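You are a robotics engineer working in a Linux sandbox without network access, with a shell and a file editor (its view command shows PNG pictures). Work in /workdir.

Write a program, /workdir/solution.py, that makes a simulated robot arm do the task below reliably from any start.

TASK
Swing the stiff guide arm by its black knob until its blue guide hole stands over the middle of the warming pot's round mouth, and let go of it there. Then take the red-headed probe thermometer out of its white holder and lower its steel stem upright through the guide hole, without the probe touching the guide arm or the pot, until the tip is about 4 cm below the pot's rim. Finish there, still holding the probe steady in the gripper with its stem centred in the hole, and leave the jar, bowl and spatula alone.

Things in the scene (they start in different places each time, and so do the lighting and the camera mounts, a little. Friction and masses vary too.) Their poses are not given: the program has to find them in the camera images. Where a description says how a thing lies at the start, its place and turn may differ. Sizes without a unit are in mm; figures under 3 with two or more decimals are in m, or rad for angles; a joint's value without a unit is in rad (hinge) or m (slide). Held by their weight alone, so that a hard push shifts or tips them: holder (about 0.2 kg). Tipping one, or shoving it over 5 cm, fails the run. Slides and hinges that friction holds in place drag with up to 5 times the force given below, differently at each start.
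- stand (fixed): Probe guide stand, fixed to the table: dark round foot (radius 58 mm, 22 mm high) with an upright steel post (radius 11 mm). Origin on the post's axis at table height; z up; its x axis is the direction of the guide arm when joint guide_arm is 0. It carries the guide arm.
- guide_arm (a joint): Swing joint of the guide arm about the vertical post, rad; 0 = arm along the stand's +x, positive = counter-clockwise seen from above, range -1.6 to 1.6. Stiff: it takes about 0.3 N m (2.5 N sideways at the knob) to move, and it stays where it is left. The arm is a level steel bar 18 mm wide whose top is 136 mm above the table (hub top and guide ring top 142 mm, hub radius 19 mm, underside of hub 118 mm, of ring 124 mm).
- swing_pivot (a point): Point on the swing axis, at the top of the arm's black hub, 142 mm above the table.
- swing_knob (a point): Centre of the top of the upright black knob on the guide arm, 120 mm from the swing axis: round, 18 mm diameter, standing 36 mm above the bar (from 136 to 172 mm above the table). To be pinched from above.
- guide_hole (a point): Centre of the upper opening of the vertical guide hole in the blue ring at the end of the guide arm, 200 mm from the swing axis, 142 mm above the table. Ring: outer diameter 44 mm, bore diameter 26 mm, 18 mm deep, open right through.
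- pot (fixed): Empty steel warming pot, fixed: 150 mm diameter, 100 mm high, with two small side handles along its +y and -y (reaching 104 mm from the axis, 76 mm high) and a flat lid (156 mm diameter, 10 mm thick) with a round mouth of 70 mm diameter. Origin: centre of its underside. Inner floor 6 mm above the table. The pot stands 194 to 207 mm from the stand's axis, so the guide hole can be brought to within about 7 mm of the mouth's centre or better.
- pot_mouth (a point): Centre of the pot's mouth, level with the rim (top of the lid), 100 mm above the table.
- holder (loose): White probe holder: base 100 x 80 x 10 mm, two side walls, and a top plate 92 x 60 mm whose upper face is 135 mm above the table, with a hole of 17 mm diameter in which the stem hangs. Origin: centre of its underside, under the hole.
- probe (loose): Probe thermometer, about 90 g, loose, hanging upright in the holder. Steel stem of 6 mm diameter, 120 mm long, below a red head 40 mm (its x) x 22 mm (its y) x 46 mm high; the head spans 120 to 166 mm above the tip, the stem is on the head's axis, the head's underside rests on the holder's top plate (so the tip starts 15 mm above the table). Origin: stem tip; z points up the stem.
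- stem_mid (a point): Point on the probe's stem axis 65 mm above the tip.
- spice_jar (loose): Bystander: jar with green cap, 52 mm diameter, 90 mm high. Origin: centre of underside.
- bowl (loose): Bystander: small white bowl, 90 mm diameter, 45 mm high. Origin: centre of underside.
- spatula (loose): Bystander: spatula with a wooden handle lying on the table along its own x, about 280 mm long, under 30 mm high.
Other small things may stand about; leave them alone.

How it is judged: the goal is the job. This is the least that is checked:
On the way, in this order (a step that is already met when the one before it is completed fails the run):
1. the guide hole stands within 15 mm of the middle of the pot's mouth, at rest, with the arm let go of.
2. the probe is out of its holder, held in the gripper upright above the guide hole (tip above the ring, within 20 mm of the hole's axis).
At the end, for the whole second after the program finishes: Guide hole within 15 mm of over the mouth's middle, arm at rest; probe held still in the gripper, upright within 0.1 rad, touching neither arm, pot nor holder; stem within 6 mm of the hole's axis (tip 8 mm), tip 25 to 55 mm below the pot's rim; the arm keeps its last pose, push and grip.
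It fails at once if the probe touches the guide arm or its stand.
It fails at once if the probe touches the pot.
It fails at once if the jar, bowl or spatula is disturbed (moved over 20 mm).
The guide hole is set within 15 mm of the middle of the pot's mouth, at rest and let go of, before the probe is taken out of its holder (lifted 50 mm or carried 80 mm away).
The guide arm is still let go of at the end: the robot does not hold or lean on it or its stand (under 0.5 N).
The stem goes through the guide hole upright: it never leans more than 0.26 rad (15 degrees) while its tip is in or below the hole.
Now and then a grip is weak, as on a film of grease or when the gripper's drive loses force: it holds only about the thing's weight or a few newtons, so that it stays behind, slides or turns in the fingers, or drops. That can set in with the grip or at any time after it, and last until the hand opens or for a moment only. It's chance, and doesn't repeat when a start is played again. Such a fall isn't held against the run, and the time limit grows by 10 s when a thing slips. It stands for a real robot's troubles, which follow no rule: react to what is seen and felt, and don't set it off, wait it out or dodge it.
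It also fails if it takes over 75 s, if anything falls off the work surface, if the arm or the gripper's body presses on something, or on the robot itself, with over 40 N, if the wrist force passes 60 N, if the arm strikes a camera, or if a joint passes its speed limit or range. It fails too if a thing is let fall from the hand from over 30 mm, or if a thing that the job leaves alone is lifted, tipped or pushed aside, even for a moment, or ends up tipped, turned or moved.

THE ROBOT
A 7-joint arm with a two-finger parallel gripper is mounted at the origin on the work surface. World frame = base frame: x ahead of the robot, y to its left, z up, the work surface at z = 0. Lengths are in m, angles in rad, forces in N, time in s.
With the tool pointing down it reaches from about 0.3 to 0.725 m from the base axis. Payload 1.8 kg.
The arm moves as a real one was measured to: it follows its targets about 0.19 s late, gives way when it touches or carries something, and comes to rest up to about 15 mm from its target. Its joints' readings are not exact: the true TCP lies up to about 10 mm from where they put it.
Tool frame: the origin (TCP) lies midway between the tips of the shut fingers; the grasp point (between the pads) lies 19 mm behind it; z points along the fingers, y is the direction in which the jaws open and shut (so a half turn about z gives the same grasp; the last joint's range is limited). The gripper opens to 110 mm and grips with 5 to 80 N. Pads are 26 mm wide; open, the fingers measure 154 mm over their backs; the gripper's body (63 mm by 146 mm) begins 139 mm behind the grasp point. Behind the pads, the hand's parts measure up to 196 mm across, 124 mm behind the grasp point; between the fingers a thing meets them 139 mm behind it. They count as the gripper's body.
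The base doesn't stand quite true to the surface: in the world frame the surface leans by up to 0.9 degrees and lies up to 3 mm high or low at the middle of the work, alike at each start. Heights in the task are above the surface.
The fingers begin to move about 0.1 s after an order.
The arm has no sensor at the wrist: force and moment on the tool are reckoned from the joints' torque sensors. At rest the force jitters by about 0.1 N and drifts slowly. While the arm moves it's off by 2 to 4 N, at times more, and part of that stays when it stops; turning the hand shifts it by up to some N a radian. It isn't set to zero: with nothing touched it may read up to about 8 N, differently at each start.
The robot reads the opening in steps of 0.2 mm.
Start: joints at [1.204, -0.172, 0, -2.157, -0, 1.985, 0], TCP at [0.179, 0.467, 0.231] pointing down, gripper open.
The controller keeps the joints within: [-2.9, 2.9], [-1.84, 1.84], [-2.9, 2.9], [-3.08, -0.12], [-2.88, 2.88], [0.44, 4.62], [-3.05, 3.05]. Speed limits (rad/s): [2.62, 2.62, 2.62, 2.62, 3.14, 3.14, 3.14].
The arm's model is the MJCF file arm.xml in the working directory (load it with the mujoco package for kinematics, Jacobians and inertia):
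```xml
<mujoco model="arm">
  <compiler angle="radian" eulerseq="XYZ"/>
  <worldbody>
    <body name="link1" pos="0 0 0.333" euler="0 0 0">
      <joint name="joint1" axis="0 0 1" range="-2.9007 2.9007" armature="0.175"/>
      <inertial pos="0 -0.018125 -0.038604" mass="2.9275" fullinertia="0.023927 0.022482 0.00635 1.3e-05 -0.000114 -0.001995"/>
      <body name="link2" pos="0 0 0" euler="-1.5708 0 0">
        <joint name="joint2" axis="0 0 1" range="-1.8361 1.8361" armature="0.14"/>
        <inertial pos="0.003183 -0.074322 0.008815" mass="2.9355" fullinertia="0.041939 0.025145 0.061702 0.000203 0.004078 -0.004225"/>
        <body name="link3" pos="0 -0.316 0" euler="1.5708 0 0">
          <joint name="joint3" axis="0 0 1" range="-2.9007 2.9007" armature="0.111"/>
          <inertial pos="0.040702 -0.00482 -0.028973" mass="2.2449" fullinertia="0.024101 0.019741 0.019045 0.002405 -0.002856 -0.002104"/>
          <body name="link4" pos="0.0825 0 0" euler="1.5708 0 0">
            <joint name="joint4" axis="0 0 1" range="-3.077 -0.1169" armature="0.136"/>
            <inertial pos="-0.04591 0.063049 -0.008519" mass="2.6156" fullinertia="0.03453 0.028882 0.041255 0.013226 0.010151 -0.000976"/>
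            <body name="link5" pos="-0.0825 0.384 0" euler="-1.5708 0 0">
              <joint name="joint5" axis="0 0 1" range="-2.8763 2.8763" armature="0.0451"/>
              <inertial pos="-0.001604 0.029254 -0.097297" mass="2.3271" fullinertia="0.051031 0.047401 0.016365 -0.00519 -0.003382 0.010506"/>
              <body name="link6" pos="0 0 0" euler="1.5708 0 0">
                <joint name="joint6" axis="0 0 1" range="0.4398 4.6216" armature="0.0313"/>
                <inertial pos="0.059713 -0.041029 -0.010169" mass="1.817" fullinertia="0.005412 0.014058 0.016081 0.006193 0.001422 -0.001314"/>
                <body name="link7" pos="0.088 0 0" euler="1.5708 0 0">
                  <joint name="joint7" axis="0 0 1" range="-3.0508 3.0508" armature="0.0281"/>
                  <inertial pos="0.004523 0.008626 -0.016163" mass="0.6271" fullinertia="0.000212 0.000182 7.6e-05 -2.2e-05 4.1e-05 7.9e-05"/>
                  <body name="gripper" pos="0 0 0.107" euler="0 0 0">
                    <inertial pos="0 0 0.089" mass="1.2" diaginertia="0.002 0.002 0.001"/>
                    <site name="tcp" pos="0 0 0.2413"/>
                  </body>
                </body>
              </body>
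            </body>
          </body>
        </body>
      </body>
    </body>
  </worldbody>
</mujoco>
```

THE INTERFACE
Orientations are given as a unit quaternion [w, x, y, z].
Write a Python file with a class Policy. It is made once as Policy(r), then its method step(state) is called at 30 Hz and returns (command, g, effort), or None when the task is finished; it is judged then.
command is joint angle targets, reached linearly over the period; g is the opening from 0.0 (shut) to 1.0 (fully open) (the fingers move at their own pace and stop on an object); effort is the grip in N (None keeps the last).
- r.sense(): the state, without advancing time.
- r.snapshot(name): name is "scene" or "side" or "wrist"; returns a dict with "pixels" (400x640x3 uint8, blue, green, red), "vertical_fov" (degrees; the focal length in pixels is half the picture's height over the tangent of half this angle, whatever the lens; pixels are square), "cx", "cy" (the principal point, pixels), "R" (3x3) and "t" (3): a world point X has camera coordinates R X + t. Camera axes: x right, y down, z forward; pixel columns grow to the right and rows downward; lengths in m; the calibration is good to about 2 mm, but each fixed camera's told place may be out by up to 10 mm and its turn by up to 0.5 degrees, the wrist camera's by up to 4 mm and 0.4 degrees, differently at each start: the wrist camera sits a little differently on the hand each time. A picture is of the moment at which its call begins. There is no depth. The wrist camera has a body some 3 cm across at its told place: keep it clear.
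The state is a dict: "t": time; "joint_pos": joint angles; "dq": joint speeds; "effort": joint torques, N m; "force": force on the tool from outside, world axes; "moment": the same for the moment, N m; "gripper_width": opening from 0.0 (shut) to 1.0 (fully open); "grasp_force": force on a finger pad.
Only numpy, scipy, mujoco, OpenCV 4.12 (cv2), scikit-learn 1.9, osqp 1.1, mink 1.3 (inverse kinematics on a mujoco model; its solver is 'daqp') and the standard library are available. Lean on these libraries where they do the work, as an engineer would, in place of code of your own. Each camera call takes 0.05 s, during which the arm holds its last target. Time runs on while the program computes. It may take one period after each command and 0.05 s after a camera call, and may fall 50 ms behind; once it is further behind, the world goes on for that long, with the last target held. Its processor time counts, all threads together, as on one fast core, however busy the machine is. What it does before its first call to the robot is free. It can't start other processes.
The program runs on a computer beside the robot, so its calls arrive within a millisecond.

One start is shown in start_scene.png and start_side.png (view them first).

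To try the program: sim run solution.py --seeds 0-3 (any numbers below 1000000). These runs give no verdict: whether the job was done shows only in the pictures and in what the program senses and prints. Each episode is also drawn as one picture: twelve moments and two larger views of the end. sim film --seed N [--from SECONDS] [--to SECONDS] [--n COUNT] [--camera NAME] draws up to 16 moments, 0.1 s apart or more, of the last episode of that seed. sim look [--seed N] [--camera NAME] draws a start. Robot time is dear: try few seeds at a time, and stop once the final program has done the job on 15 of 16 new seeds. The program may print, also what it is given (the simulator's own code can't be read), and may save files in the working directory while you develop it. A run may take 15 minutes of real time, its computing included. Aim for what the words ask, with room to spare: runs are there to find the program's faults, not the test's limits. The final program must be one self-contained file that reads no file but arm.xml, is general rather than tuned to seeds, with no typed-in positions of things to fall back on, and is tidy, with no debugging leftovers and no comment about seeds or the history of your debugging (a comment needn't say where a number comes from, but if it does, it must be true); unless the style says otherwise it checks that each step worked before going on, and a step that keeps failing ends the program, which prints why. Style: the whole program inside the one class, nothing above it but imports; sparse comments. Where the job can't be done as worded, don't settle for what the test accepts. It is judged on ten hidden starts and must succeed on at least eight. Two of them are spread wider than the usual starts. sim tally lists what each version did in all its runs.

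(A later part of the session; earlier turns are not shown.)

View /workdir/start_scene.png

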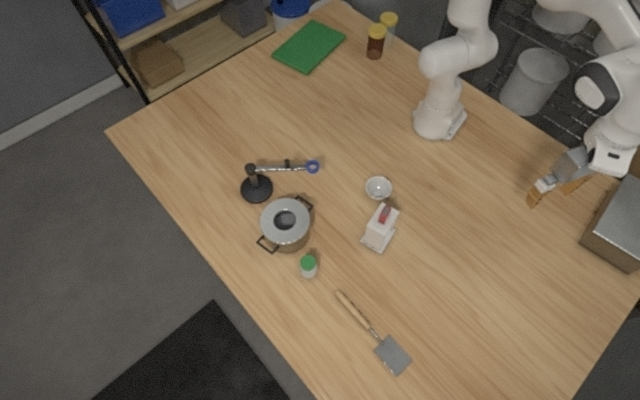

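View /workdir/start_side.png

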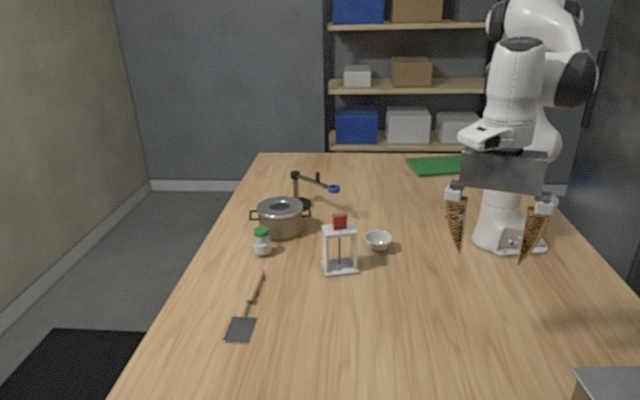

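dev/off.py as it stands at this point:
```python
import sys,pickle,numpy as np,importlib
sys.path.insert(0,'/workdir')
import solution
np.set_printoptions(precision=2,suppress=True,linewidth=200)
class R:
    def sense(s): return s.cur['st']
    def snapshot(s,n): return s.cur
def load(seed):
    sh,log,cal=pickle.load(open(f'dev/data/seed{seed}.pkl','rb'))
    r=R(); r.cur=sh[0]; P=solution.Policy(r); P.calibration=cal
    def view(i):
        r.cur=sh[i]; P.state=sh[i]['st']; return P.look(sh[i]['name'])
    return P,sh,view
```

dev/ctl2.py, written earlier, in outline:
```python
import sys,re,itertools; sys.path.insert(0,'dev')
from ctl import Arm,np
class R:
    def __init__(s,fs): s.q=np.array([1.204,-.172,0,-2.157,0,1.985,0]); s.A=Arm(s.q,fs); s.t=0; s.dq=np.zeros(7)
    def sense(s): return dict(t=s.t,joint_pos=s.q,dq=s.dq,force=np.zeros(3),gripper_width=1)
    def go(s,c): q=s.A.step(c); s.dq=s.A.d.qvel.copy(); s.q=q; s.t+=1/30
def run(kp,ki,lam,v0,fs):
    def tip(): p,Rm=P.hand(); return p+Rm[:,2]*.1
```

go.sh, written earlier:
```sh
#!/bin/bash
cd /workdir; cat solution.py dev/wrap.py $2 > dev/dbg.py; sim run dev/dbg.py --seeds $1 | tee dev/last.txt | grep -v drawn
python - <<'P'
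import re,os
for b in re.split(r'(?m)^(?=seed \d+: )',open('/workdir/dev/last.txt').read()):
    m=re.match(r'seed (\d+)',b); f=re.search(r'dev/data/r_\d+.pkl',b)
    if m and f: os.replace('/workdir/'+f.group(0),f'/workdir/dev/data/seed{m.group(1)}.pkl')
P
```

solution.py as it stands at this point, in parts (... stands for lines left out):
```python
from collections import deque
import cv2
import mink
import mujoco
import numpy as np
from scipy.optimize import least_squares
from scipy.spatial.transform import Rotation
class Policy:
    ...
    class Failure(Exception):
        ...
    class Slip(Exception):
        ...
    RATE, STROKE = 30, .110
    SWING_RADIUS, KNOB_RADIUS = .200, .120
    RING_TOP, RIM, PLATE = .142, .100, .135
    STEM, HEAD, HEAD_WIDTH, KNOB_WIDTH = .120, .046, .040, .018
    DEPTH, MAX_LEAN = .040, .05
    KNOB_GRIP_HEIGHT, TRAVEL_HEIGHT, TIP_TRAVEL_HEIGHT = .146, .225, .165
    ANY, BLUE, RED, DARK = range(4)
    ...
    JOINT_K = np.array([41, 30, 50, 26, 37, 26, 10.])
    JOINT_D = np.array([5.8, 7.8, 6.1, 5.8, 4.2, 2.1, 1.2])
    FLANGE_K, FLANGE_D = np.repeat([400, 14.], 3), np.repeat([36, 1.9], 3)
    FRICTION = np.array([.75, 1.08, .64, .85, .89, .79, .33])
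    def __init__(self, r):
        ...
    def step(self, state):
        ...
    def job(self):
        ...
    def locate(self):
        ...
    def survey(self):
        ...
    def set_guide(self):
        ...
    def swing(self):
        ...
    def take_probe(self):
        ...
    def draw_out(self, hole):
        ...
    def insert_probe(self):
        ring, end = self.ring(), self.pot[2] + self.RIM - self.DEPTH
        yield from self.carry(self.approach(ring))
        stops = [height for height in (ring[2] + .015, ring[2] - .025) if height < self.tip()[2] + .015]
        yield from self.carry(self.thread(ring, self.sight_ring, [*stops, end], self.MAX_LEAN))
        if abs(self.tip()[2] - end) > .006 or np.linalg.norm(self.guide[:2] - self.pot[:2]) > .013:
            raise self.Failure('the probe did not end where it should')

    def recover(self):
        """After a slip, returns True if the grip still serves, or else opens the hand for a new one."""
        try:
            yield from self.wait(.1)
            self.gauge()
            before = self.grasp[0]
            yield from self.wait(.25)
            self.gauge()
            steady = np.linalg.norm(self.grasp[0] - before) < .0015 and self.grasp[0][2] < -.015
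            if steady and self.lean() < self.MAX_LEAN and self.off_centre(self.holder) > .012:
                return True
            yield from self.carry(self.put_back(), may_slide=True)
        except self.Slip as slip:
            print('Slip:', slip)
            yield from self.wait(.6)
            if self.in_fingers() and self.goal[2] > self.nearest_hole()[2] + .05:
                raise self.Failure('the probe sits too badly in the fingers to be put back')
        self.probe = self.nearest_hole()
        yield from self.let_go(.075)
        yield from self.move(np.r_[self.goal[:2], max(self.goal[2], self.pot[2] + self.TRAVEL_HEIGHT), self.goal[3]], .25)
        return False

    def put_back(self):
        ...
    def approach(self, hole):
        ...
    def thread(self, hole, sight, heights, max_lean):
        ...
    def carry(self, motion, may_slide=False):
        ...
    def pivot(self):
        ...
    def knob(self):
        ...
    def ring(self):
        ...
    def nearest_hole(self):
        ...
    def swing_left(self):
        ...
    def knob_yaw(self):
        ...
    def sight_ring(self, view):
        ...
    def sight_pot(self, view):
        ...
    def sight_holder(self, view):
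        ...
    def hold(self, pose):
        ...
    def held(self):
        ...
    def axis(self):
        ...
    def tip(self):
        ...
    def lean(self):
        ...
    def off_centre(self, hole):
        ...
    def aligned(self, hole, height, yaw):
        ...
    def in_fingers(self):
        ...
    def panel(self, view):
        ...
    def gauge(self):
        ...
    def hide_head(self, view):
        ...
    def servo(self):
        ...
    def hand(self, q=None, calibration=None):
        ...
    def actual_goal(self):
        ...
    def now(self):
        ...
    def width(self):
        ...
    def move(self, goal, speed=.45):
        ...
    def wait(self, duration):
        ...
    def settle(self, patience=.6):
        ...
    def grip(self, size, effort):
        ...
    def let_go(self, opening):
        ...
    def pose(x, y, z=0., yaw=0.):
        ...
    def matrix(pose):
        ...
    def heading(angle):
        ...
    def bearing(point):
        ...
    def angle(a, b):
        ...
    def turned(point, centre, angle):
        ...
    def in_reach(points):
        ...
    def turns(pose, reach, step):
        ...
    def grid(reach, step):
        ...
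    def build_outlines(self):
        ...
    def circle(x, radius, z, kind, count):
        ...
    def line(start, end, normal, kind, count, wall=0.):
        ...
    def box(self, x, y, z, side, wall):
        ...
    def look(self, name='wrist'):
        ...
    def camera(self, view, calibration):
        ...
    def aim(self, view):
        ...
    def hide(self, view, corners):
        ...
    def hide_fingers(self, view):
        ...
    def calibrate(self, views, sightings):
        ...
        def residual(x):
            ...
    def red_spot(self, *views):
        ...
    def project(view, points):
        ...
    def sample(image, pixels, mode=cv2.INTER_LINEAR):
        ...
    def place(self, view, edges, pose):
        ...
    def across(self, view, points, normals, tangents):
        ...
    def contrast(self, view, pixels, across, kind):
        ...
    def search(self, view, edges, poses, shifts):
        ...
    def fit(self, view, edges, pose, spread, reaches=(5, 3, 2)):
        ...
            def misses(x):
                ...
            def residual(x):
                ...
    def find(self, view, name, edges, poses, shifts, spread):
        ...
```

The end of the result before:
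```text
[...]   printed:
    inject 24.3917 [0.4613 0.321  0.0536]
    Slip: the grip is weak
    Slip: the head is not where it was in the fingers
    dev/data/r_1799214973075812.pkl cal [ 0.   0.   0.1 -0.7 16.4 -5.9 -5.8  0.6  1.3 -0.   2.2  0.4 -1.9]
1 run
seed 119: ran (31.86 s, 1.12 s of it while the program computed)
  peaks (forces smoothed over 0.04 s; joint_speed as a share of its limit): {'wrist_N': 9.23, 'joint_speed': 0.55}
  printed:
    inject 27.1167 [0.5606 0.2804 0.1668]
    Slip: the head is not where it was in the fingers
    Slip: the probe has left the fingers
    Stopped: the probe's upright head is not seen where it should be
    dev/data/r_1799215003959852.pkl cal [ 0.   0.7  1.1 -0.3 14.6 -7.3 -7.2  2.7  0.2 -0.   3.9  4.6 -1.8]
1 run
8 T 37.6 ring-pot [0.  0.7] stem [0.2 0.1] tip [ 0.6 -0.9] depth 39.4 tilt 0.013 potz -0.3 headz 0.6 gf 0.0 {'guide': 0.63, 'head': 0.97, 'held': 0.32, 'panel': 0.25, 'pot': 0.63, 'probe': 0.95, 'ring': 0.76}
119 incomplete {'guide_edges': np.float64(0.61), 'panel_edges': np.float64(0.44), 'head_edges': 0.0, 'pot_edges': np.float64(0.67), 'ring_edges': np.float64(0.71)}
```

```bash
cd /workdir; sim film --seed 119 --from 27 --to 28.6 --n 9 --camera side; grep drawn dev/last.txt; python - <<'E'
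import sys; sys.path.insert(0,'/workdir/dev')
from off import *
for seed,a,b in ((113,22,36),(109,25,50)):
    P,sh,view=load(seed); P.opening=0
    i0=next(i for i,s in enumerate(sh) if any(f[0]=='panel_edges' for f in s['fits'])); view(i0); P.hold(sh[i0]['fits'][0][1]); print(P.grasp[0]*1000)
    for i in list(range(a,min(b,len(sh)),3)):
        P.r.cur=sh[i]; P.state=sh[i]['st']
        if .030<P.width()<.042:
            try: P.gauge(); print(seed,i,P.grasp[0]*1000,np.degrees(P.held()[4:]))
            except Exception as e: print(seed,i,e)
E
```

```text
picture: /workdir/pics/part_0_119.png
seed 119 drawn, picture: /workdir/pics/film_64_119.png
[  0.82  -1.15 -37.8 ]
113 22 [  1.2   -1.18 -38.48] [ 0.02 -0.6 ]
113 25 [  1.3   -1.22 -38.78] [-0.14 -0.61]
113 28 [  1.33  -1.12 -38.75] [-0.01 -0.52]
113 31 [  1.42  -1.09 -39.69] [-0.03 -1.06]
113 34 [  2.13  -1.03 -41.41] [-0.07 -0.52]
[  0.1    0.35 -36.7 ]
109 25 [  0.03   0.34 -36.27] [ 0.09 -0.31]
109 28 [  0.     0.36 -36.25] [ 0.04 -0.16]
109 31 [  0.22   0.33 -36.9 ] [-0.01 -0.2 ]
109 34 [  0.42   0.28 -37.31] [ 0.11 -0.35]
109 37 [  0.4    0.29 -37.23] [ 0.19 -0.25]
109 40 [  0.39   0.3  -37.22] [-0.   -0.13]
109 46 [  0.42   0.22 -36.11] [-0.    1.38]
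109 49 [  0.24   0.26 -35.62] [0.07 1.06]
```

View /workdir/pics/film_64_119.png

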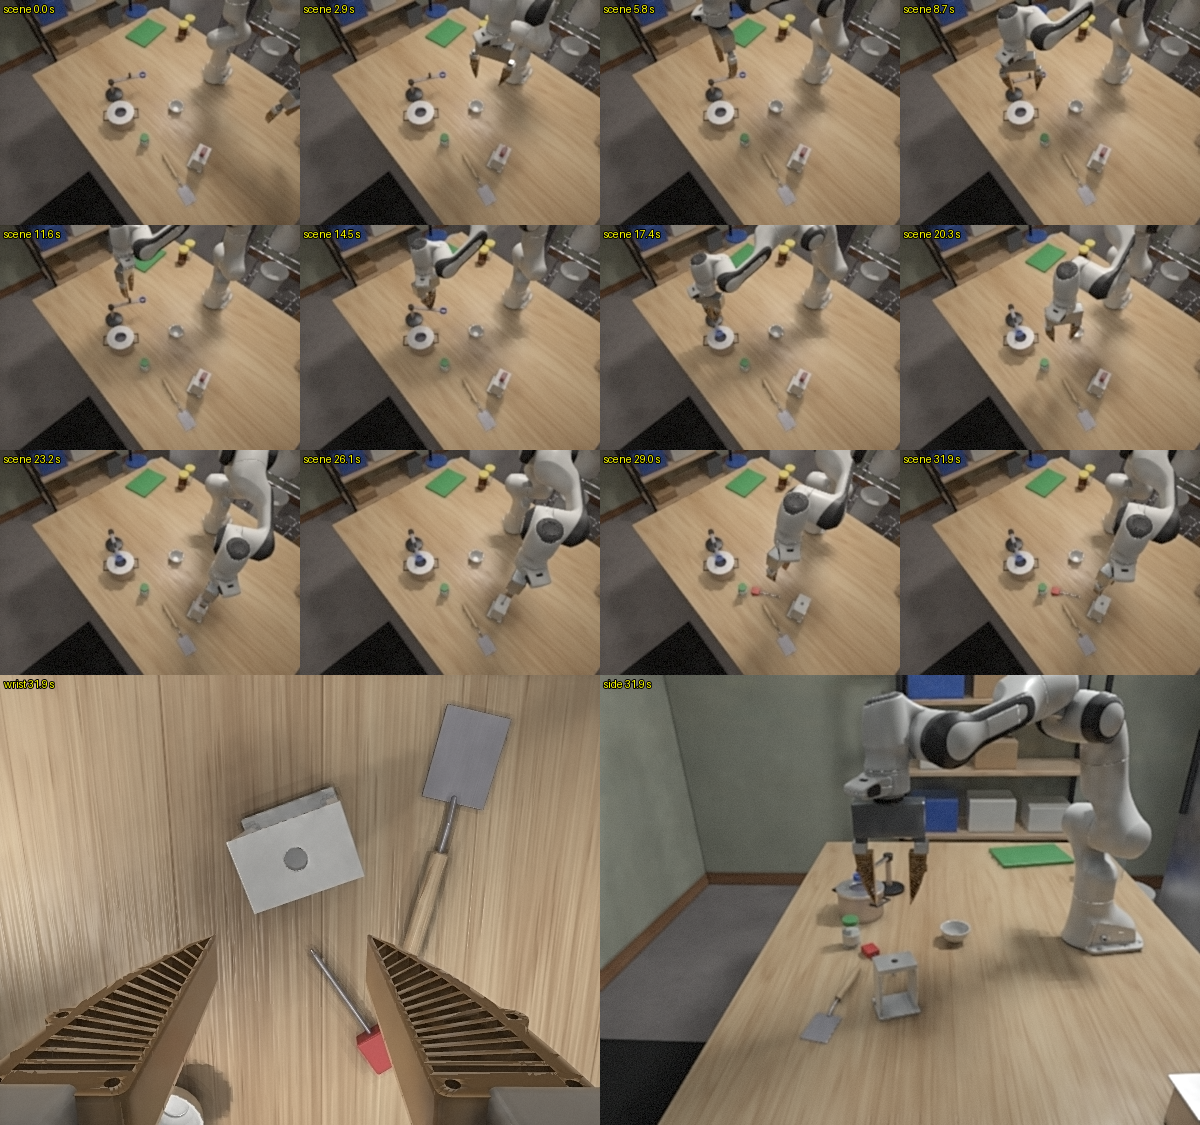

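```bash
cd /workdir; cat > dev/inj_both.py <<'E'

_B2 = Policy
class Policy(_B2):
    n = k = None
    done = False
    def step(s, st):
        out = super().step(st)
        if out and s.k is None and not s.integrating and abs(s.swing_left()) < .5: s.k = 15; print('inject knob', st['t'])
        if out and s.k: s.k -= 1; return out[0], .6, 30
        if out and s.n is None and s.grasp is not None and s.opening == 0 and s.off_centre(s.holder) > .1: s.n = 2; print('inject', st['t'], s.tip())
        if out and s.n: s.n -= 1; return out[0], .385, 40
        return out
    def recover(s):
        if not s.done: s.MAX_LEAN = -1
        r = yield from super().recover()
        s.done = True; s.MAX_LEAN = .05; print('recovered', r, s.now()); return r
    def gauge(s):
        super().gauge(); print('  gauge %.1f' % s.now(), s.grasp[0], '%.3f' % s.lean())
    def thread(s, *a):
        if not s.done and s.MAX_LEAN > 0: raise s.Slip('forced')
        yield from super().thread(*a)
E
dev/go.sh 131 dev/inj_both.py; python dev/sum.py '[131]'; grep drawn dev/last.txt
```

```text
seed 131: ran (48.38 s, 1.3 s of it while the program computed)
  peaks (forces smoothed over 0.04 s; joint_speed as a share of its limit): {'wrist_N': 8.72, 'joint_speed': 0.55}
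  printed:
    inject knob 14.0917
    inject 29.7417 [0.5733 0.0892 0.1616]
    Slip: the head has moved in the fingers
      gauge 30.2 [ 0.0001  0.     -0.0208] 0.002
      gauge 30.5 [ 0.0008  0.0001 -0.0225] 0.020
      gauge 30.8 [ 0.0007  0.0001 -0.0222] 0.008
      gauge 31.0 [ 0.0005  0.     -0.0216] 0.001
      gauge 31.3 [ 0.0005  0.0001 -0.0215] 0.005
      gauge 31.5 [ 0.0009  0.0001 -0.0229] 0.007
      gauge 31.8 [ 0.0004  0.0001 -0.0215] 0.016
      gauge 32.0 [ 0.0004  0.     -0.0214] 0.017
      gauge 32.3 [ 0.0003  0.0001 -0.0212] 0.017
      gauge 32.6 [ 0.0002  0.     -0.021 ] 0.017
      gauge 32.9 [ 0.0005  0.     -0.0216] 0.020
      gauge 33.1 [ 0.0001  0.     -0.0206] 0.017
      gauge 33.4 [ 0.0003  0.     -0.0211] 0.018
      gauge 33.7 [ 0.0003  0.0001 -0.0213] 0.017
      gauge 34.0 [ 0.0003  0.0001 -0.0212] 0.015
      gauge 34.3 [ 0.0003  0.0001 -0.0212] 0.009
      gauge 34.6 [ 0.0004  0.0001 -0.0212] 0.005
      gauge 34.8 [ 0.0005  0.     -0.0214] 0.006
    recovered False 36.3417
    dev/data/r_1799215095869579.pkl cal [ 0.   0.8  0.5 -2.4 15.2 -6.1 -1.4 -1.7  1.8  0.  -0.2 -3.1 -1. ]
1 run
131 T 46.9 ring-pot [ 1.1 -0.6] stem [-0.   0.8] tip [ 0.3 -0.2] depth 38.0 tilt 0.013 potz -3.0 headz -1.0 gf 0.0 {'guide': 0.66, 'head': 0.76, 'held': 0.8, 'hole': 0.66, 'panel': 0.97, 'pot': 0.56, 'probe': 0.92, 'ring': 0.82}
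seed 131 drawn, picture: /workdir/pics/film_65_131.png
```

```bash
cd /workdir; python - <<'E'
s=open('solution.py').read()
def rep(a,b):
    global s
    assert s.count(a)==1,(a,s.count(a)); s=s.replace(a,b)
rep("before = self.grasp[0]\n","before = self.panel_pixels\n")
rep("np.linalg.norm(self.grasp[0] - before) < .0015 and","abs(self.panel_pixels - before).max() < 1 and")
rep("""        if abs(self.tip()[2] - end) > .006 or np.linalg.norm(self.guide[:2] - self.pot[:2]) > .013:
            raise self.Failure('the probe did not end where it should')
""","""        depth, miss = self.pot[2] + self.RIM - self.tip()[2], np.linalg.norm(self.guide[:2] - self.pot[:2])
        if abs(depth - self.DEPTH) > .006 or miss > .013:
            raise self.Failure('the probe did not end where it should')
        print(f'Done: hole {1e3 * miss:.1f} mm off the mouth, stem {1e3 * self.off_centre(self.ring()):.1f} mm off the hole,',
              f'lean {self.lean():.3f} rad, tip {1e3 * depth:.0f} mm below the rim')
""")
open('solution.py','w').write(s)
E
cat > dev/t6.py <<'E'
import sys; sys.path[:0]=['dev','.']
from ctl2 import R,np
import solution
for rad in (.31,.70,.72,.73):
    r=R(1); P=solution.Policy(r); out=[]; vmax=0
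    def job():
        yield from P.move(np.array([.45,.25,.29,1.2]))
        for z in (.29,.282,.243,.186):
            yield from P.move(np.array([rad,0,z,.7]),.45 if z==.29 else .1); yield from P.wait(.6)
            p,M=P.hand(); out.append((round(1e3*np.linalg.norm(p-P.goal[:3]),1),round(np.linalg.norm(M[:2,2]),3),round(abs(r.dq).max(),3)))
    P.plan=job()
    while (o:=P.step(r.sense())): r.go(o[0]); vmax=max(vmax,abs(r.dq).max())
    print(rad,np.array(out).tolist(),round(vmax,2))
E
python dev/t6.py; sed -n 72,290p solution.py; awk 'length>125' solution.py
```

```text
0.31 [[0.7, 0.001, 0.0], [0.9, 0.001, 0.0], [0.5, 0.001, 0.0], [0.3, 0.001, 0.0]] 1.04
0.7 [[0.7, 0.002, 0.0], [0.8, 0.001, 0.0], [0.5, 0.001, 0.0], [0.0, 0.0, 0.0]] 1.24
0.72 [[0.7, 0.001, 0.0], [0.6, 0.001, 0.003], [0.3, 0.001, 0.0], [0.2, 0.0, 0.0]] 1.41
0.73 [[0.5, 0.001, 0.0], [0.4, 0.001, 0.007], [0.3, 0.001, 0.0], [0.1, 0.0, 0.0]] 1.53
            return None
        except self.Failure as failure:
            print('Stopped:', failure)
            return None
        return self.servo(), self.opening / self.STROKE, self.effort

    # ---- The job ----

    def job(self):
        self.locate()
        yield from self.survey()
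        yield from self.set_guide()
        holding = False
        for _ in range(5):
            try:
                if not holding:
                    yield from self.take_probe()
                yield from self.insert_probe()
                return
            except self.Slip as slip:
                print('Slip:', slip)
                holding = yield from self.recover()
        raise self.Failure('the probe keeps slipping')

    def locate(self):
        """Places things roughly with the fixed cameras: pot and guide by shape, the probe by colour."""
        scene, side = self.look('scene'), self.look('side')
        centre = self.pose(.5, 0)
        area = self.grid(.6, .005)
        area = area[self.in_reach(centre[:2] + area[:, :2])]
        pot_contrast, self.pot = self.search(scene, self.pot_edges[::3], [centre], area)

        shifts = self.grid(.215, .005)
        shifts = shifts[abs(np.linalg.norm(shifts, axis=1) - self.SWING_RADIUS) < .013]
        poses = [self.pose(*self.pot[:2] + self.SWING_RADIUS * self.heading(yaw), 0, yaw)
                 for yaw in np.arange(-np.pi, np.pi, .05)]
        guide_contrast, self.guide = self.search(scene, self.far_guide_edges, poses, shifts)

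        redness, self.probe = self.red_spot(scene, side)
        if min(pot_contrast, guide_contrast) < .07 or redness < .004:
            raise self.Failure('the fixed cameras do not show the pot, the guide and the probe')

    def survey(self):
        """Looks at the pot from several places to calibrate the arm and its camera, and fixes the guide."""
        yaw = self.bearing(self.pot)
        middle, near = (self.guide[:2] + self.pivot() + self.pot[:2]) / 3, self.pot[:2] - .04 * self.heading(yaw)
        stations = [(middle, .42, yaw), (near, .41, yaw), (near, .235, yaw), (near, .32, self.knob_yaw())]
        views, sightings = [], []
        for place, height, yaw in stations:
            furthest = .088 + np.sqrt(.685 ** 2 - (height + .015) ** 2)
            yield from self.move(np.r_[place * min(1, furthest / np.linalg.norm(place)), height, yaw])
            yield from self.wait(.3)
            view = self.look()
            self.pot = self.find(view, 'the pot', self.pot_edges, [self.pot], self.grid(.045, .003), (.01, .01, .01))
            views.append(view)
            sightings.append(view['R'] @ (self.pot[:3] + (0, 0, self.RIM) - view['eye']))
        self.calibrate(views, sightings)
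        self.guide[2] = self.pot[2]
        self.guide = self.find(self.aim(views[0]), 'the guide arm', self.guide_edges,
                               self.turns(self.guide, .12, .03), self.grid(.045, .003), (.01, .01, .001, .1))
        self.guide[2] = self.pot[2]

    def set_guide(self):
        for _ in range(4):
            self.opening = .06
            yield from self.move(np.r_[self.knob(), self.pot[2] + self.TRAVEL_HEIGHT - .02, self.knob_yaw()])
            yield from self.settle()
            self.sight_ring(self.look())
            yield from self.move(np.r_[self.knob(), self.goal[2:]])
            yield from self.move(np.r_[self.knob(), self.pot[2] + self.KNOB_GRIP_HEIGHT, self.goal[3]], .12)
            self.integrating = False
            if (yield from self.grip(self.KNOB_WIDTH, 30.)):
                yield from self.swing()
            yield from self.let_go(.06)
            yield from self.move(np.r_[self.goal[:2], self.pot[2] + self.TRAVEL_HEIGHT, self.goal[3]], .25)
            yield from self.wait(.3)
            view = self.look()
            self.sight_ring(view)
            if abs(self.swing_left()) < .05:
                self.sight_pot(view)
            if abs(self.swing_left()) < .018 and np.linalg.norm(self.guide[:2] - self.pot[:2]) < .011:
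                return
        raise self.Failure('the guide hole could not be brought over the mouth')

    def swing(self):
        """Leads the knob along its arc, slowing as the ring is seen to near the mouth."""
        pivot, start, seen, width = self.pivot(), self.goal.copy(), self.guide.copy(), self.width()
        grasped = sighted = self.hand()[0][:2] - pivot
        side = np.sign(self.swing_left())
        led, rate, looked, before = 0., 0., self.now(), self.now()
        while abs(self.width() - width) < .006:
            radius = self.hand()[0][:2] - pivot
            turn = self.angle(sighted, radius)
            self.guide = self.pose(*self.turned(seen[:2], pivot, turn), seen[2], seen[3] + turn)
            if self.now() > looked + .25:
                view = self.look()
                self.sight_ring(view)
                if abs(self.swing_left()) < .2:
                    self.sight_pot(view)
                seen, sighted, looked = self.guide.copy(), radius, self.now()
            left = side * self.swing_left()
            stuck = abs(led - self.angle(grasped, radius)) > .3
            if left < .1 * rate or stuck or np.linalg.norm(pivot + radius - self.knob()) > .012:
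                return
            elapsed, before = min(self.now() - before, .12), self.now()
            rate = min(rate + 1.5 * elapsed, np.clip(1.8 * left, .06, .6))
            led += side * rate * elapsed
            self.goal = np.r_[self.turned(start[:2], pivot, led), start[2], start[3] + led]
            yield

    def take_probe(self):
        """Grips the head across its width, which leaves the stem in view, and lifts the probe clear."""
        self.opening = .075
        yaw = self.bearing(self.probe) + np.clip(self.goal[3] - self.bearing(self.goal), -1, 1)
        yield from self.move(np.r_[self.probe[:2] - .03 * self.heading(yaw), self.pot[2] + .27, yaw])
        yield from self.wait(.3)
        guess = self.pose(*self.probe[:2], self.pot[2] + self.PLATE + self.HEAD + .003, yaw - np.pi / 2)
        spread = (.01, .01, .005, .2)
        self.probe = self.find(self.look(), "the probe's upright head", self.head_edges,
                               self.turns(guess, np.pi / 2, .12), self.grid(.042, .003), spread)
        yield from self.move(np.r_[self.probe[:2], self.probe[2] + .02, self.probe[3] + np.pi / 2])
        yield from self.settle()
        self.probe = self.find(self.look(), "the probe's head", self.head_edges, [self.probe], self.grid(.006, .001), spread)
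        seat = self.probe[2] - self.HEAD
        if self.holder is None:
            self.holder = self.pose(*self.probe[:2], seat)
        yield from self.move(np.r_[self.probe[:2], self.goal[2], self.probe[3] + np.pi / 2])
        yield from self.move(np.r_[self.probe[:2], seat + .010, self.goal[3]], .12)
        yield from self.settle()
        self.hold(self.probe)
        if not (yield from self.grip(self.HEAD_WIDTH, 40.)):
            raise self.Slip('the fingers did not close on the head')
        view = self.look()
        self.hold(self.fit(view, self.panel_edges, self.probe, (.004, .004, .001, .05), (8, 4, 2))[0])
        self.panel_pixels = self.panel(view)
        yield from self.carry(self.draw_out(self.nearest_hole()))

    def draw_out(self, hole):
        if self.off_centre(hole) > .004:
            yield from self.move(self.aligned(hole, self.tip()[2] + .01, self.goal[3]), .1)
        for _ in self.move(self.aligned(hole, self.pot[2] + self.TIP_TRAVEL_HEIGHT, self.goal[3]), .16):
            if self.state['grasp_force'] < .6 * self.effort and hole is self.holder:
                raise self.Slip('the grip is weak')
            yield

    def insert_probe(self):
        ring, end = self.ring(), self.pot[2] + self.RIM - self.DEPTH
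        yield from self.carry(self.approach(ring))
        stops = [height for height in (ring[2] + .015, ring[2] - .025) if height < self.tip()[2] + .015]
        yield from self.carry(self.thread(ring, self.sight_ring, [*stops, end], self.MAX_LEAN))
        depth, miss = self.pot[2] + self.RIM - self.tip()[2], np.linalg.norm(self.guide[:2] - self.pot[:2])
        if abs(depth - self.DEPTH) > .006 or miss > .013:
            raise self.Failure('the probe did not end where it should')
        print(f'Done: hole {1e3 * miss:.1f} mm off the mouth, stem {1e3 * self.off_centre(self.ring()):.1f} mm off the hole,',
              f'lean {self.lean():.3f} rad, tip {1e3 * depth:.0f} mm below the rim')

    def recover(self):
        """After a slip, returns True if the grip still serves, or else opens the hand for a new one."""
        try:
            yield from self.wait(.1)
            self.gauge()
            before = self.panel_pixels
            yield from self.wait(.25)
            self.gauge()
            steady = abs(self.panel_pixels - before).max() < 1 and self.grasp[0][2] < -.015
            if steady and self.lean() < self.MAX_LEAN and self.off_centre(self.holder) > .012:
                return True
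            yield from self.carry(self.put_back(), may_slide=True)
        except self.Slip as slip:
            print('Slip:', slip)
            yield from self.wait(.6)
            if self.in_fingers() and self.goal[2] > self.nearest_hole()[2] + .05:
                raise self.Failure('the probe sits too badly in the fingers to be put back')
        self.probe = self.nearest_hole()
        yield from self.let_go(.075)
        yield from self.move(np.r_[self.goal[:2], max(self.goal[2], self.pot[2] + self.TRAVEL_HEIGHT), self.goal[3]], .25)
        return False

    def put_back(self):
        yield from self.approach(self.holder)
        if self.tip()[2] > self.holder[2] - .005:
            yield from self.thread(self.holder, self.sight_holder, [self.holder[2] + .015], .3)
        yield from self.move(self.aligned(self.holder, self.holder[2] - self.STEM + .002, self.goal[3]), .16)
        yield from self.wait(.2)

    def approach(self, hole):
        if self.off_centre(hole) < .012:
            return
        rise = self.pot[2] + self.TIP_TRAVEL_HEIGHT - self.tip()[2]
        if rise > .004:
            yield from self.move(self.goal + np.r_[self.axis() * (rise + .01), 0], .16)
        yaw = self.goal[3] + self.bearing(hole) - self.bearing(self.goal)
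        yield from self.move(np.r_[self.aligned(hole, hole[2] + .015, yaw)[:2], self.goal[2], yaw])

    def thread(self, hole, sight, heights, max_lean):
        """Takes the tip along a hole's axis to each height in turn, re-centring the stem by sight."""
        for height in heights:
            for tolerance in (.0015, .002, .0025, .003):
                yield from self.move(self.aligned(hole, height, self.goal[3]), .1)
                yield from self.settle(.3)
                view = self.look()
                self.panel(view)
                if height > hole[2]:
                    self.hold(self.fit(view, self.probe_edges, self.held(), (.001, .001, .0005, .02, .015, .015))[0])
                if self.lean() > max_lean:
                    raise self.Slip('the probe has turned in the fingers')
                self.hide_head(view)
                hole = sight(view)
                if self.off_centre(hole) < tolerance:
                    break
            else:
                raise self.Failure('the stem could not be centred in the hole')

    def carry(self, motion, may_slide=False):
        """Runs a motion while checking, by feel and by sight, that the probe stays put in the fingers."""
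        looked = self.now()
        for _ in motion:
            yield
            if not self.in_fingers():
        print(f'Done: hole {1e3 * miss:.1f} mm off the mouth, stem {1e3 * self.off_centre(self.ring()):.1f} mm off the hole,',
        self.holder = self.find(view, "the holder's hole", self.hole_edges, [self.holder], self.grid(.008, .001), (.005, .005))
        shifts = np.array([x * across + (0, 0, z) for x in np.arange(-.008, .009, .001) for z in np.arange(-.032, .005, .002)])
```

```bash
cd /workdir; python - <<'E'
s=open('solution.py').read()
def rep(a,b):
    global s
    assert s.count(a)==1,(a,s.count(a)); s=s.replace(a,b)
rep("radius)) > .3\n","radius)) > .4\n")
rep("""mm off the mouth, stem {1e3 * self.off_centre(self.ring()):.1f} mm off the hole,',
              f'lean {self.lean():.3f} rad, tip {1e3 * depth:.0f} mm below the rim')""","""mm off the mouth, tip {1e3 * depth:.0f} mm below the rim,',
              f'stem {1e3 * self.off_centre(self.ring()):.1f} mm off the hole, leaning {self.lean():.3f} rad')""")
rep("""[self.holder], self.grid(.008, .001), (.005, .005))""","""[self.holder],
                                self.grid(.008, .001), (.005, .005))""")
rep("""(0, 0, z) for x in np.arange(-.008, .009, .001) for z""","""(0, 0, z)
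                           for x in np.arange(-.008, .009, .001) for z""")
rep("            furthest = .088 + np.sqrt(.685 ** 2 - (height + .015) ** 2)\n","            furthest = .088 + np.sqrt(.685 ** 2 - (height + .015) ** 2)  # reach with the elbow still bent\n")
open('solution.py','w').write(s)
E
sim run solution.py --seeds 2000-2007 | tee dev/v1.txt
```

```text
seed 2000: ran (30.2 s, 1.32 s of it while the program computed)
  peaks (forces smoothed over 0.04 s; joint_speed as a share of its limit): {'wrist_N': 9.31, 'joint_speed': 0.55}
  printed:
    Done: hole 1.2 mm off the mouth, tip 39 mm below the rim, stem 0.8 mm off the hole, leaning 0.008 rad
seed 2001: ran (31.3 s, 1.22 s of it while the program computed)
  peaks (forces smoothed over 0.04 s; joint_speed as a share of its limit): {'wrist_N': 9.18, 'joint_speed': 0.55}
  printed:
    Done: hole 2.6 mm off the mouth, tip 39 mm below the rim, stem 0.2 mm off the hole, leaning 0.015 rad
seed 2002: ran (37.88 s, 1.28 s of it while the program computed)
  peaks (forces smoothed over 0.04 s; joint_speed as a share of its limit): {'wrist_N': 5.79, 'joint_speed': 0.55}
  printed:
    Slip: the grip is weak
    Done: hole 1.4 mm off the mouth, tip 39 mm below the rim, stem 0.3 mm off the hole, leaning 0.010 rad
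seed 2003: ran (32.15 s, 1.23 s of it while the program computed)
  peaks (forces smoothed over 0.04 s; joint_speed as a share of its limit): {'wrist_N': 9.12, 'joint_speed': 0.55}
  printed:
    Done: hole 2.7 mm off the mouth, tip 39 mm below the rim, stem 0.6 mm off the hole, leaning 0.009 rad
seed 2004: ran (31.2 s, 1.22 s of it while the program computed)
  peaks (forces smoothed over 0.04 s; joint_speed as a share of its limit): {'wrist_N': 8.78, 'joint_speed': 0.55}
  printed:
    Done: hole 3.0 mm off the mouth, tip 39 mm below the rim, stem 0.1 mm off the hole, leaning 0.018 rad
seed 2005: ran (31.8 s, 1.08 s of it while the program computed)
  peaks (forces smoothed over 0.04 s; joint_speed as a share of its limit): {'wrist_N': 7.07, 'joint_speed': 0.55}
  printed:
    Done: hole 5.7 mm off the mouth, tip 40 mm below the rim, stem 0.1 mm off the hole, leaning 0.014 rad
seed 2006: ran (30.02 s, 1.04 s of it while the program computed)
  peaks (forces smoothed over 0.04 s; joint_speed as a share of its limit): {'wrist_N': 4.59, 'joint_speed': 0.55}
  printed:
    Done: hole 0.7 mm off the mouth, tip 40 mm below the rim, stem 0.5 mm off the hole, leaning 0.009 rad
seed 2007: ran (31.8 s, 1.18 s of it while the program computed)
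  peaks (forces smoothed over 0.04 s; joint_speed as a share of its limit): {'wrist_N': 8.7, 'joint_speed': 0.55}
  printed:
    Done: hole 4.0 mm off the mouth, tip 39 mm below the rim, stem 0.4 mm off the hole, leaning 0.011 rad
seed 2000 drawn, picture: /workdir/pics/film_73_2000.png
seed 2001 drawn, picture: /workdir/pics/film_73_2001.png
seed 2002 drawn, picture: /workdir/pics/film_73_2002.png
seed 2003 drawn, picture: /workdir/pics/film_73_2003.png
seed 2004 drawn, picture: /workdir/pics/film_73_2004.png
seed 2005 drawn, picture: /workdir/pics/film_73_2005.png
seed 2006 drawn, picture: /workdir/pics/film_73_2006.png
seed 2007 drawn, picture: /workdir/pics/film_73_2007.png
8 run
```

```bash
cd /workdir; sim run solution.py --seeds 2008-2015 | tee dev/v2.txt | grep -v drawn; python - <<'E'
import cv2,numpy as np,glob
T=[]
for sd in range(2000,2016):
    im=cv2.imread(glob.glob(f'pics/film_*_{sd}.png')[0])
    w=cv2.resize(im[830:1010,200:380],(240,240),interpolation=cv2.INTER_CUBIC); s=cv2.resize(im[800:1060,740:1000],(240,240))
    a=im[0:225,0:300][60:215,70:240]; b=im[450:675,900:1200][60:215,70:240]
    t=np.vstack([np.hstack([w,s]),np.hstack([cv2.resize(a,(240,220)),cv2.resize(b,(240,220))])]); cv2.putText(t,str(sd),(4,18),0,.6,(0,255,255),2); T.append(t)
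cv2.imwrite('dev/m.png',np.vstack([np.hstack(T[i:i+4]) for i in range(0,16,4)]))
E
```

View /workdir/dev/m.png

```text
seed 2008: ran (29.1 s, 1.22 s of it while the program computed)
  peaks (forces smoothed over 0.04 s; joint_speed as a share of its limit): {'wrist_N': 6.67, 'joint_speed': 0.58}
  printed:
    Done: hole 3.1 mm off the mouth, tip 40 mm below the rim, stem 0.5 mm off the hole, leaning 0.015 rad
seed 2009: ran (32.67 s, 1.11 s of it while the program computed)
  peaks (forces smoothed over 0.04 s; joint_speed as a share of its limit): {'wrist_N': 8.99, 'joint_speed': 0.55}
  printed:
    Done: hole 1.4 mm off the mouth, tip 39 mm below the rim, stem 0.7 mm off the hole, leaning 0.008 rad
seed 2010: ran (31.27 s, 1.07 s of it while the program computed)
  peaks (forces smoothed over 0.04 s; joint_speed as a share of its limit): {'wrist_N': 9.47, 'joint_speed': 0.55}
  printed:
    Done: hole 0.4 mm off the mouth, tip 40 mm below the rim, stem 0.5 mm off the hole, leaning 0.008 rad
seed 2011: ran (31.74 s, 1.19 s of it while the program computed)
  peaks (forces smoothed over 0.04 s; joint_speed as a share of its limit): {'wrist_N': 6.61, 'joint_speed': 0.55}
  printed:
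    Done: hole 2.0 mm off the mouth, tip 39 mm below the rim, stem 0.5 mm off the hole, leaning 0.014 rad
seed 2012: ran (33.37 s, 1.07 s of it while the program computed)
  peaks (forces smoothed over 0.04 s; joint_speed as a share of its limit): {'wrist_N': 10.07, 'joint_speed': 0.55}
  printed:
    Done: hole 0.9 mm off the mouth, tip 39 mm below the rim, stem 0.9 mm off the hole, leaning 0.008 rad
seed 2013: ran (33.24 s, 1.06 s of it while the program computed)
  peaks (forces smoothed over 0.04 s; joint_speed as a share of its limit): {'wrist_N': 8.77, 'joint_speed': 0.55}
  printed:
    Done: hole 1.4 mm off the mouth, tip 39 mm below the rim, stem 0.5 mm off the hole, leaning 0.020 rad
seed 2014: ran (31.87 s, 1.12 s of it while the program computed)
  peaks (forces smoothed over 0.04 s; joint_speed as a share of its limit): {'wrist_N': 8.47, 'joint_speed': 0.55}
  printed:
    Done: hole 5.0 mm off the mouth, tip 39 mm below the rim, stem 0.2 mm off the hole, leaning 0.019 rad
seed 2015: ran (30.9 s, 0.93 s of it while the program computed)
  peaks (forces smoothed over 0.04 s; joint_speed as a share of its limit): {'wrist_N': 7.37, 'joint_speed': 0.55}
  printed:
    Done: hole 1.4 mm off the mouth, tip 39 mm below the rim, stem 0.4 mm off the hole, leaning 0.014 rad
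8 run
```

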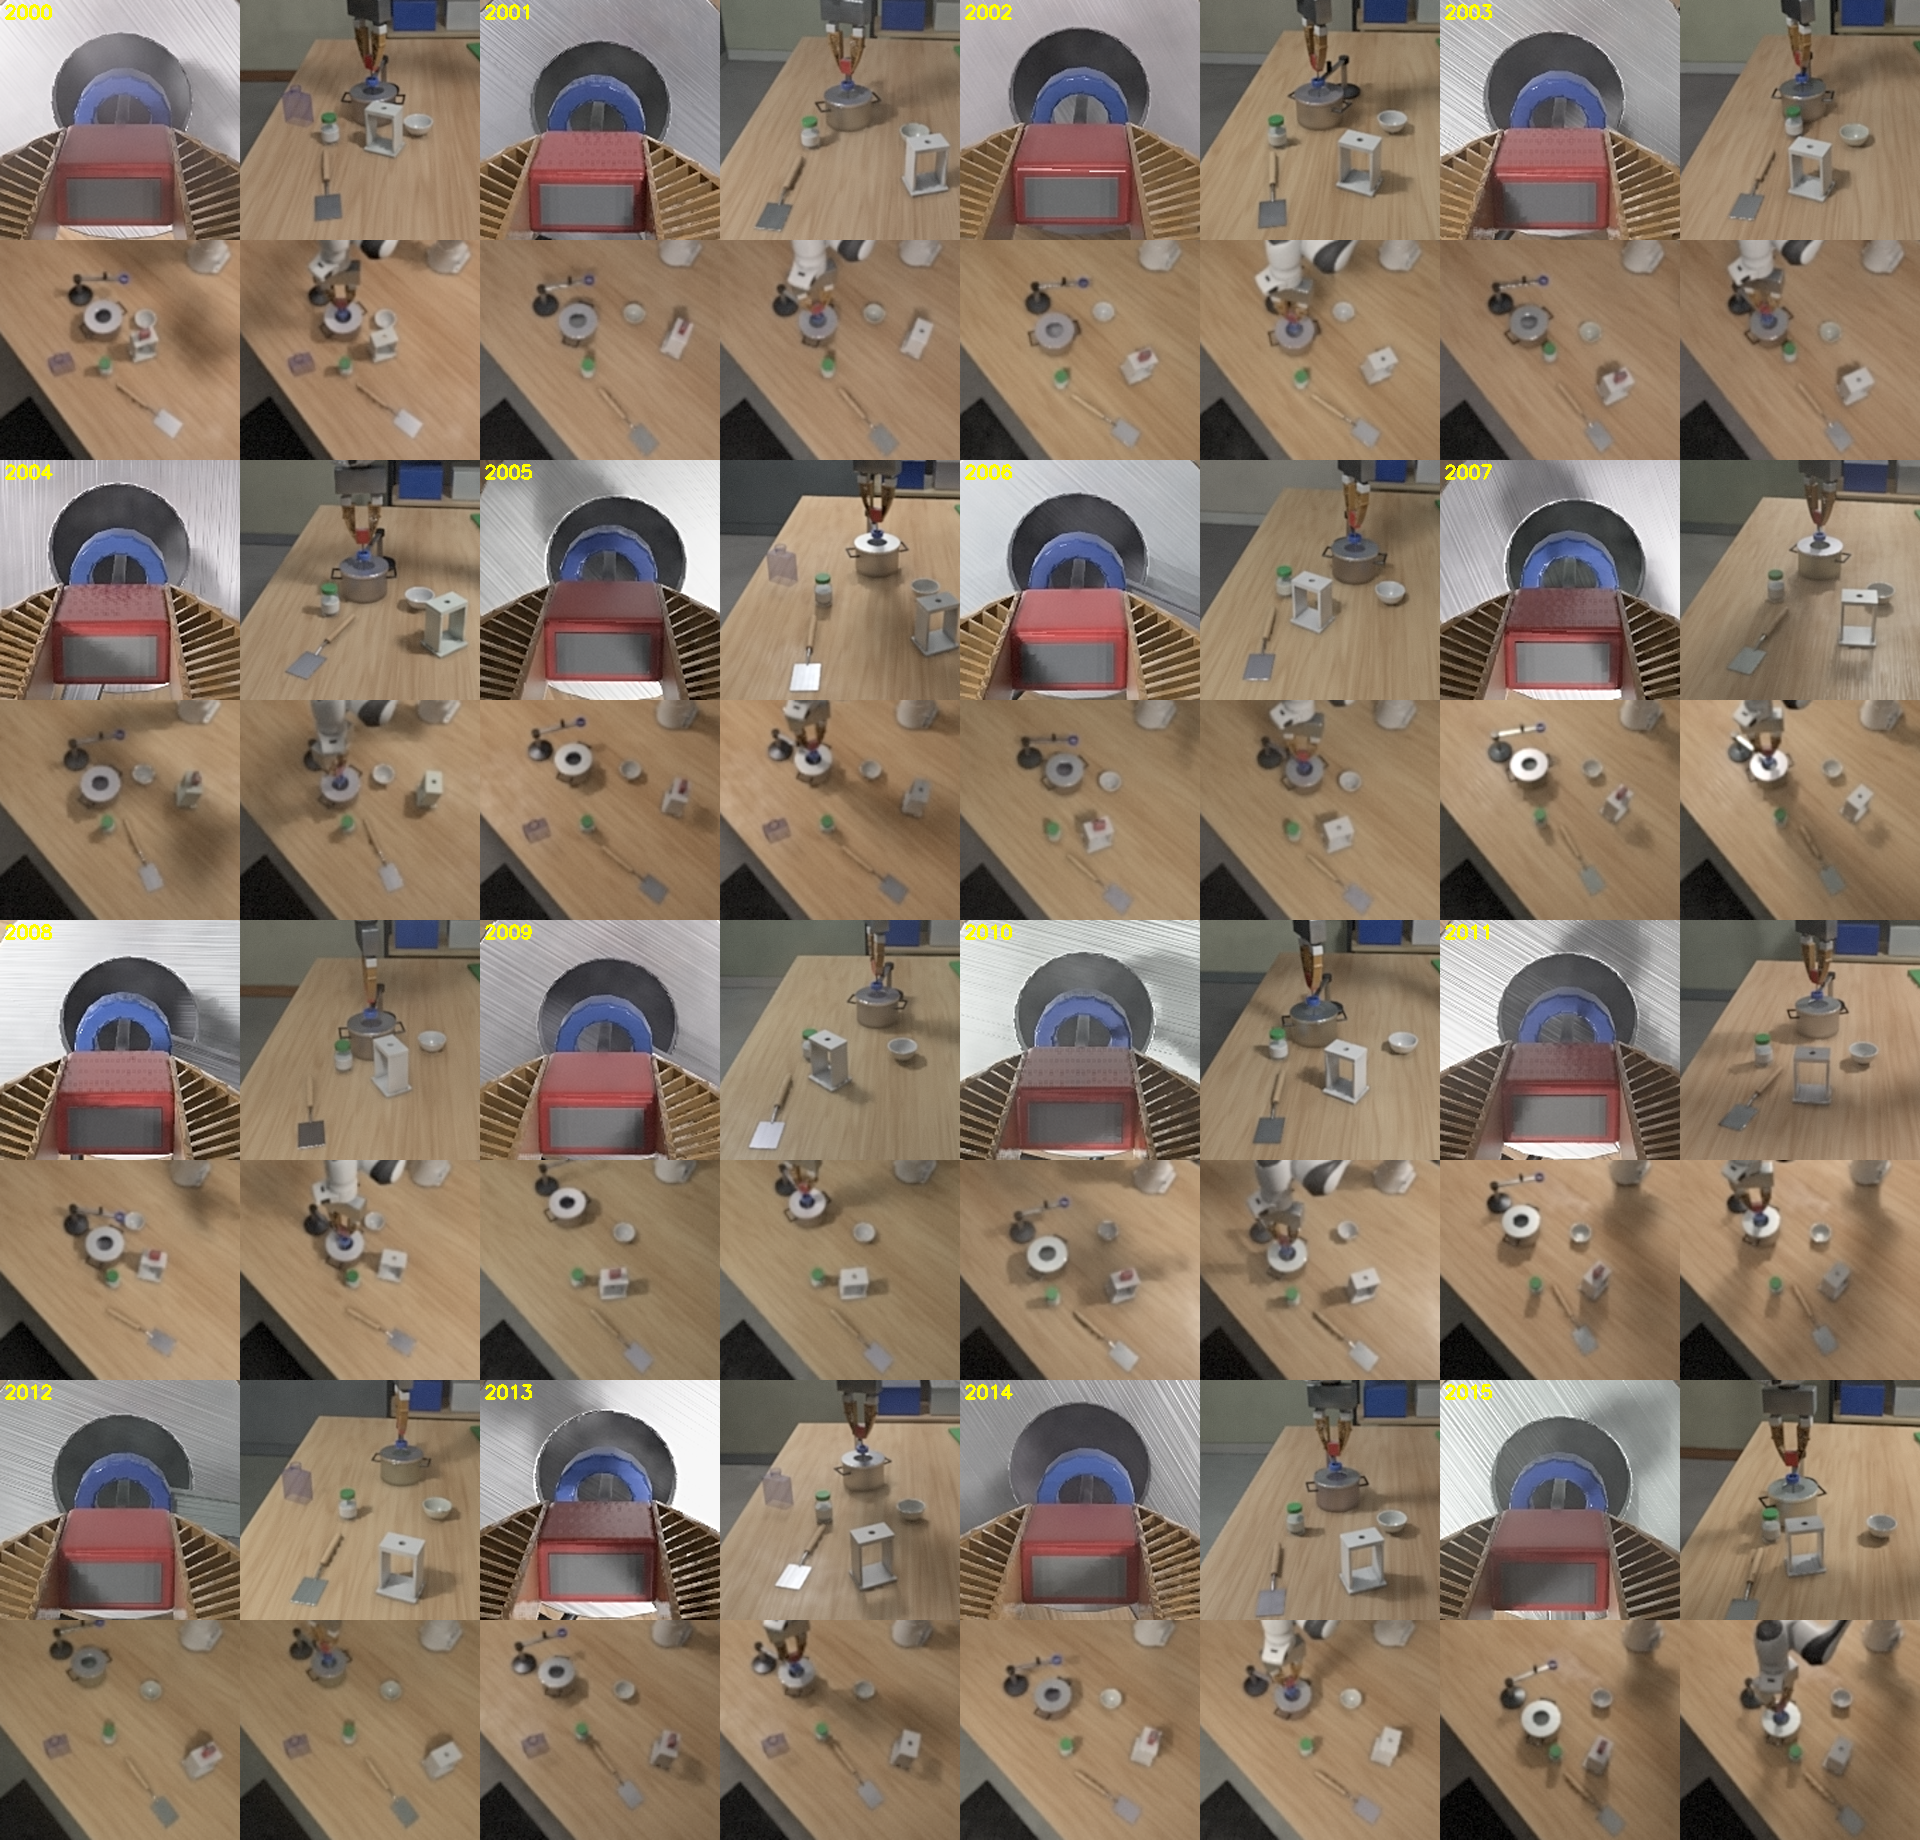

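```bash
cd /workdir; grep -n -i -E "dbg|seed|pickle|open\(|print\(|#" solution.py; wc -l solution.py; sim tally solution.py | tail -8
```

```text
33:    # The arm's servo: stiffness and damping at the joints and the flange, and joint friction.
45:        self.model.jnt_range[3, 1] = -.6  # keeps the elbow short of straight
53:        self.calibration = np.zeros(13)  # joint offsets, then the wrist camera's shift and turn
74:            print('Stopped:', failure)
78:    # ---- The job ----
92:                print('Slip:', slip)
121:            furthest = .088 + np.sqrt(.685 ** 2 - (height + .015) ** 2)  # reach with the elbow still bent
225:        print(f'Done: hole {1e3 * miss:.1f} mm off the mouth, tip {1e3 * depth:.0f} mm below the rim,',
241:            print('Slip:', slip)
299:    # ---- Where things are ----
338:    # ---- The probe in the hand ----
396:    # ---- Motion ----
489:    # ---- Geometry ----
529:    # ---- Outlines: rows of point, outward normal, tangent, height of the wall below, kind of edge ----
536:        # The guide's origin is on the table under the ring, with x pointing away from the post.
545:        # The probe's origin is the middle of the grey panel on its head; when held, its y faces the camera.
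572:    # ---- Vision ----
579:        blue = (b - np.maximum(r, g)) / total.mean()  # not shaded locally, so the ring's top stands out from its walls
711 solution.py
version 9, dev/dbg.py: 1 runs, on seeds 8; peak wrist force 6 N, highest fall 62 mm, largest shift of a thing to be left alone 0 mm
version 10, dev/dbg.py: 1 runs, on seeds 109; peak wrist force 9 N, highest fall 54 mm, largest shift of a thing to be left alone 0 mm
version 11, dev/dbg.py: 1 runs, on seeds 119; peak wrist force 9 N, highest fall 0 mm, largest shift of a thing to be left alone 0 mm
version 12, dev/dbg.py: 1 runs, on seeds 113; peak wrist force 6 N, highest fall 0 mm, largest shift of a thing to be left alone 0 mm
version 13, dev/dbg.py: 1 runs, on seeds 8; peak wrist force 6 N, highest fall 37 mm, largest shift of a thing to be left alone 0 mm
version 14, dev/dbg.py: 1 runs, on seeds 119; peak wrist force 9 N, highest fall 195 mm, largest shift of a thing to be left alone 10 mm
version 15, dev/dbg.py: 1 runs, on seeds 131; peak wrist force 9 N, highest fall 1 mm, largest shift of a thing to be left alone 0 mm
version 16, solution.py as it stands: 16 runs, on seeds 2000-2015; peak wrist force 10 N, highest fall 0 mm, largest shift of a thing to be left alone 0 mm
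```

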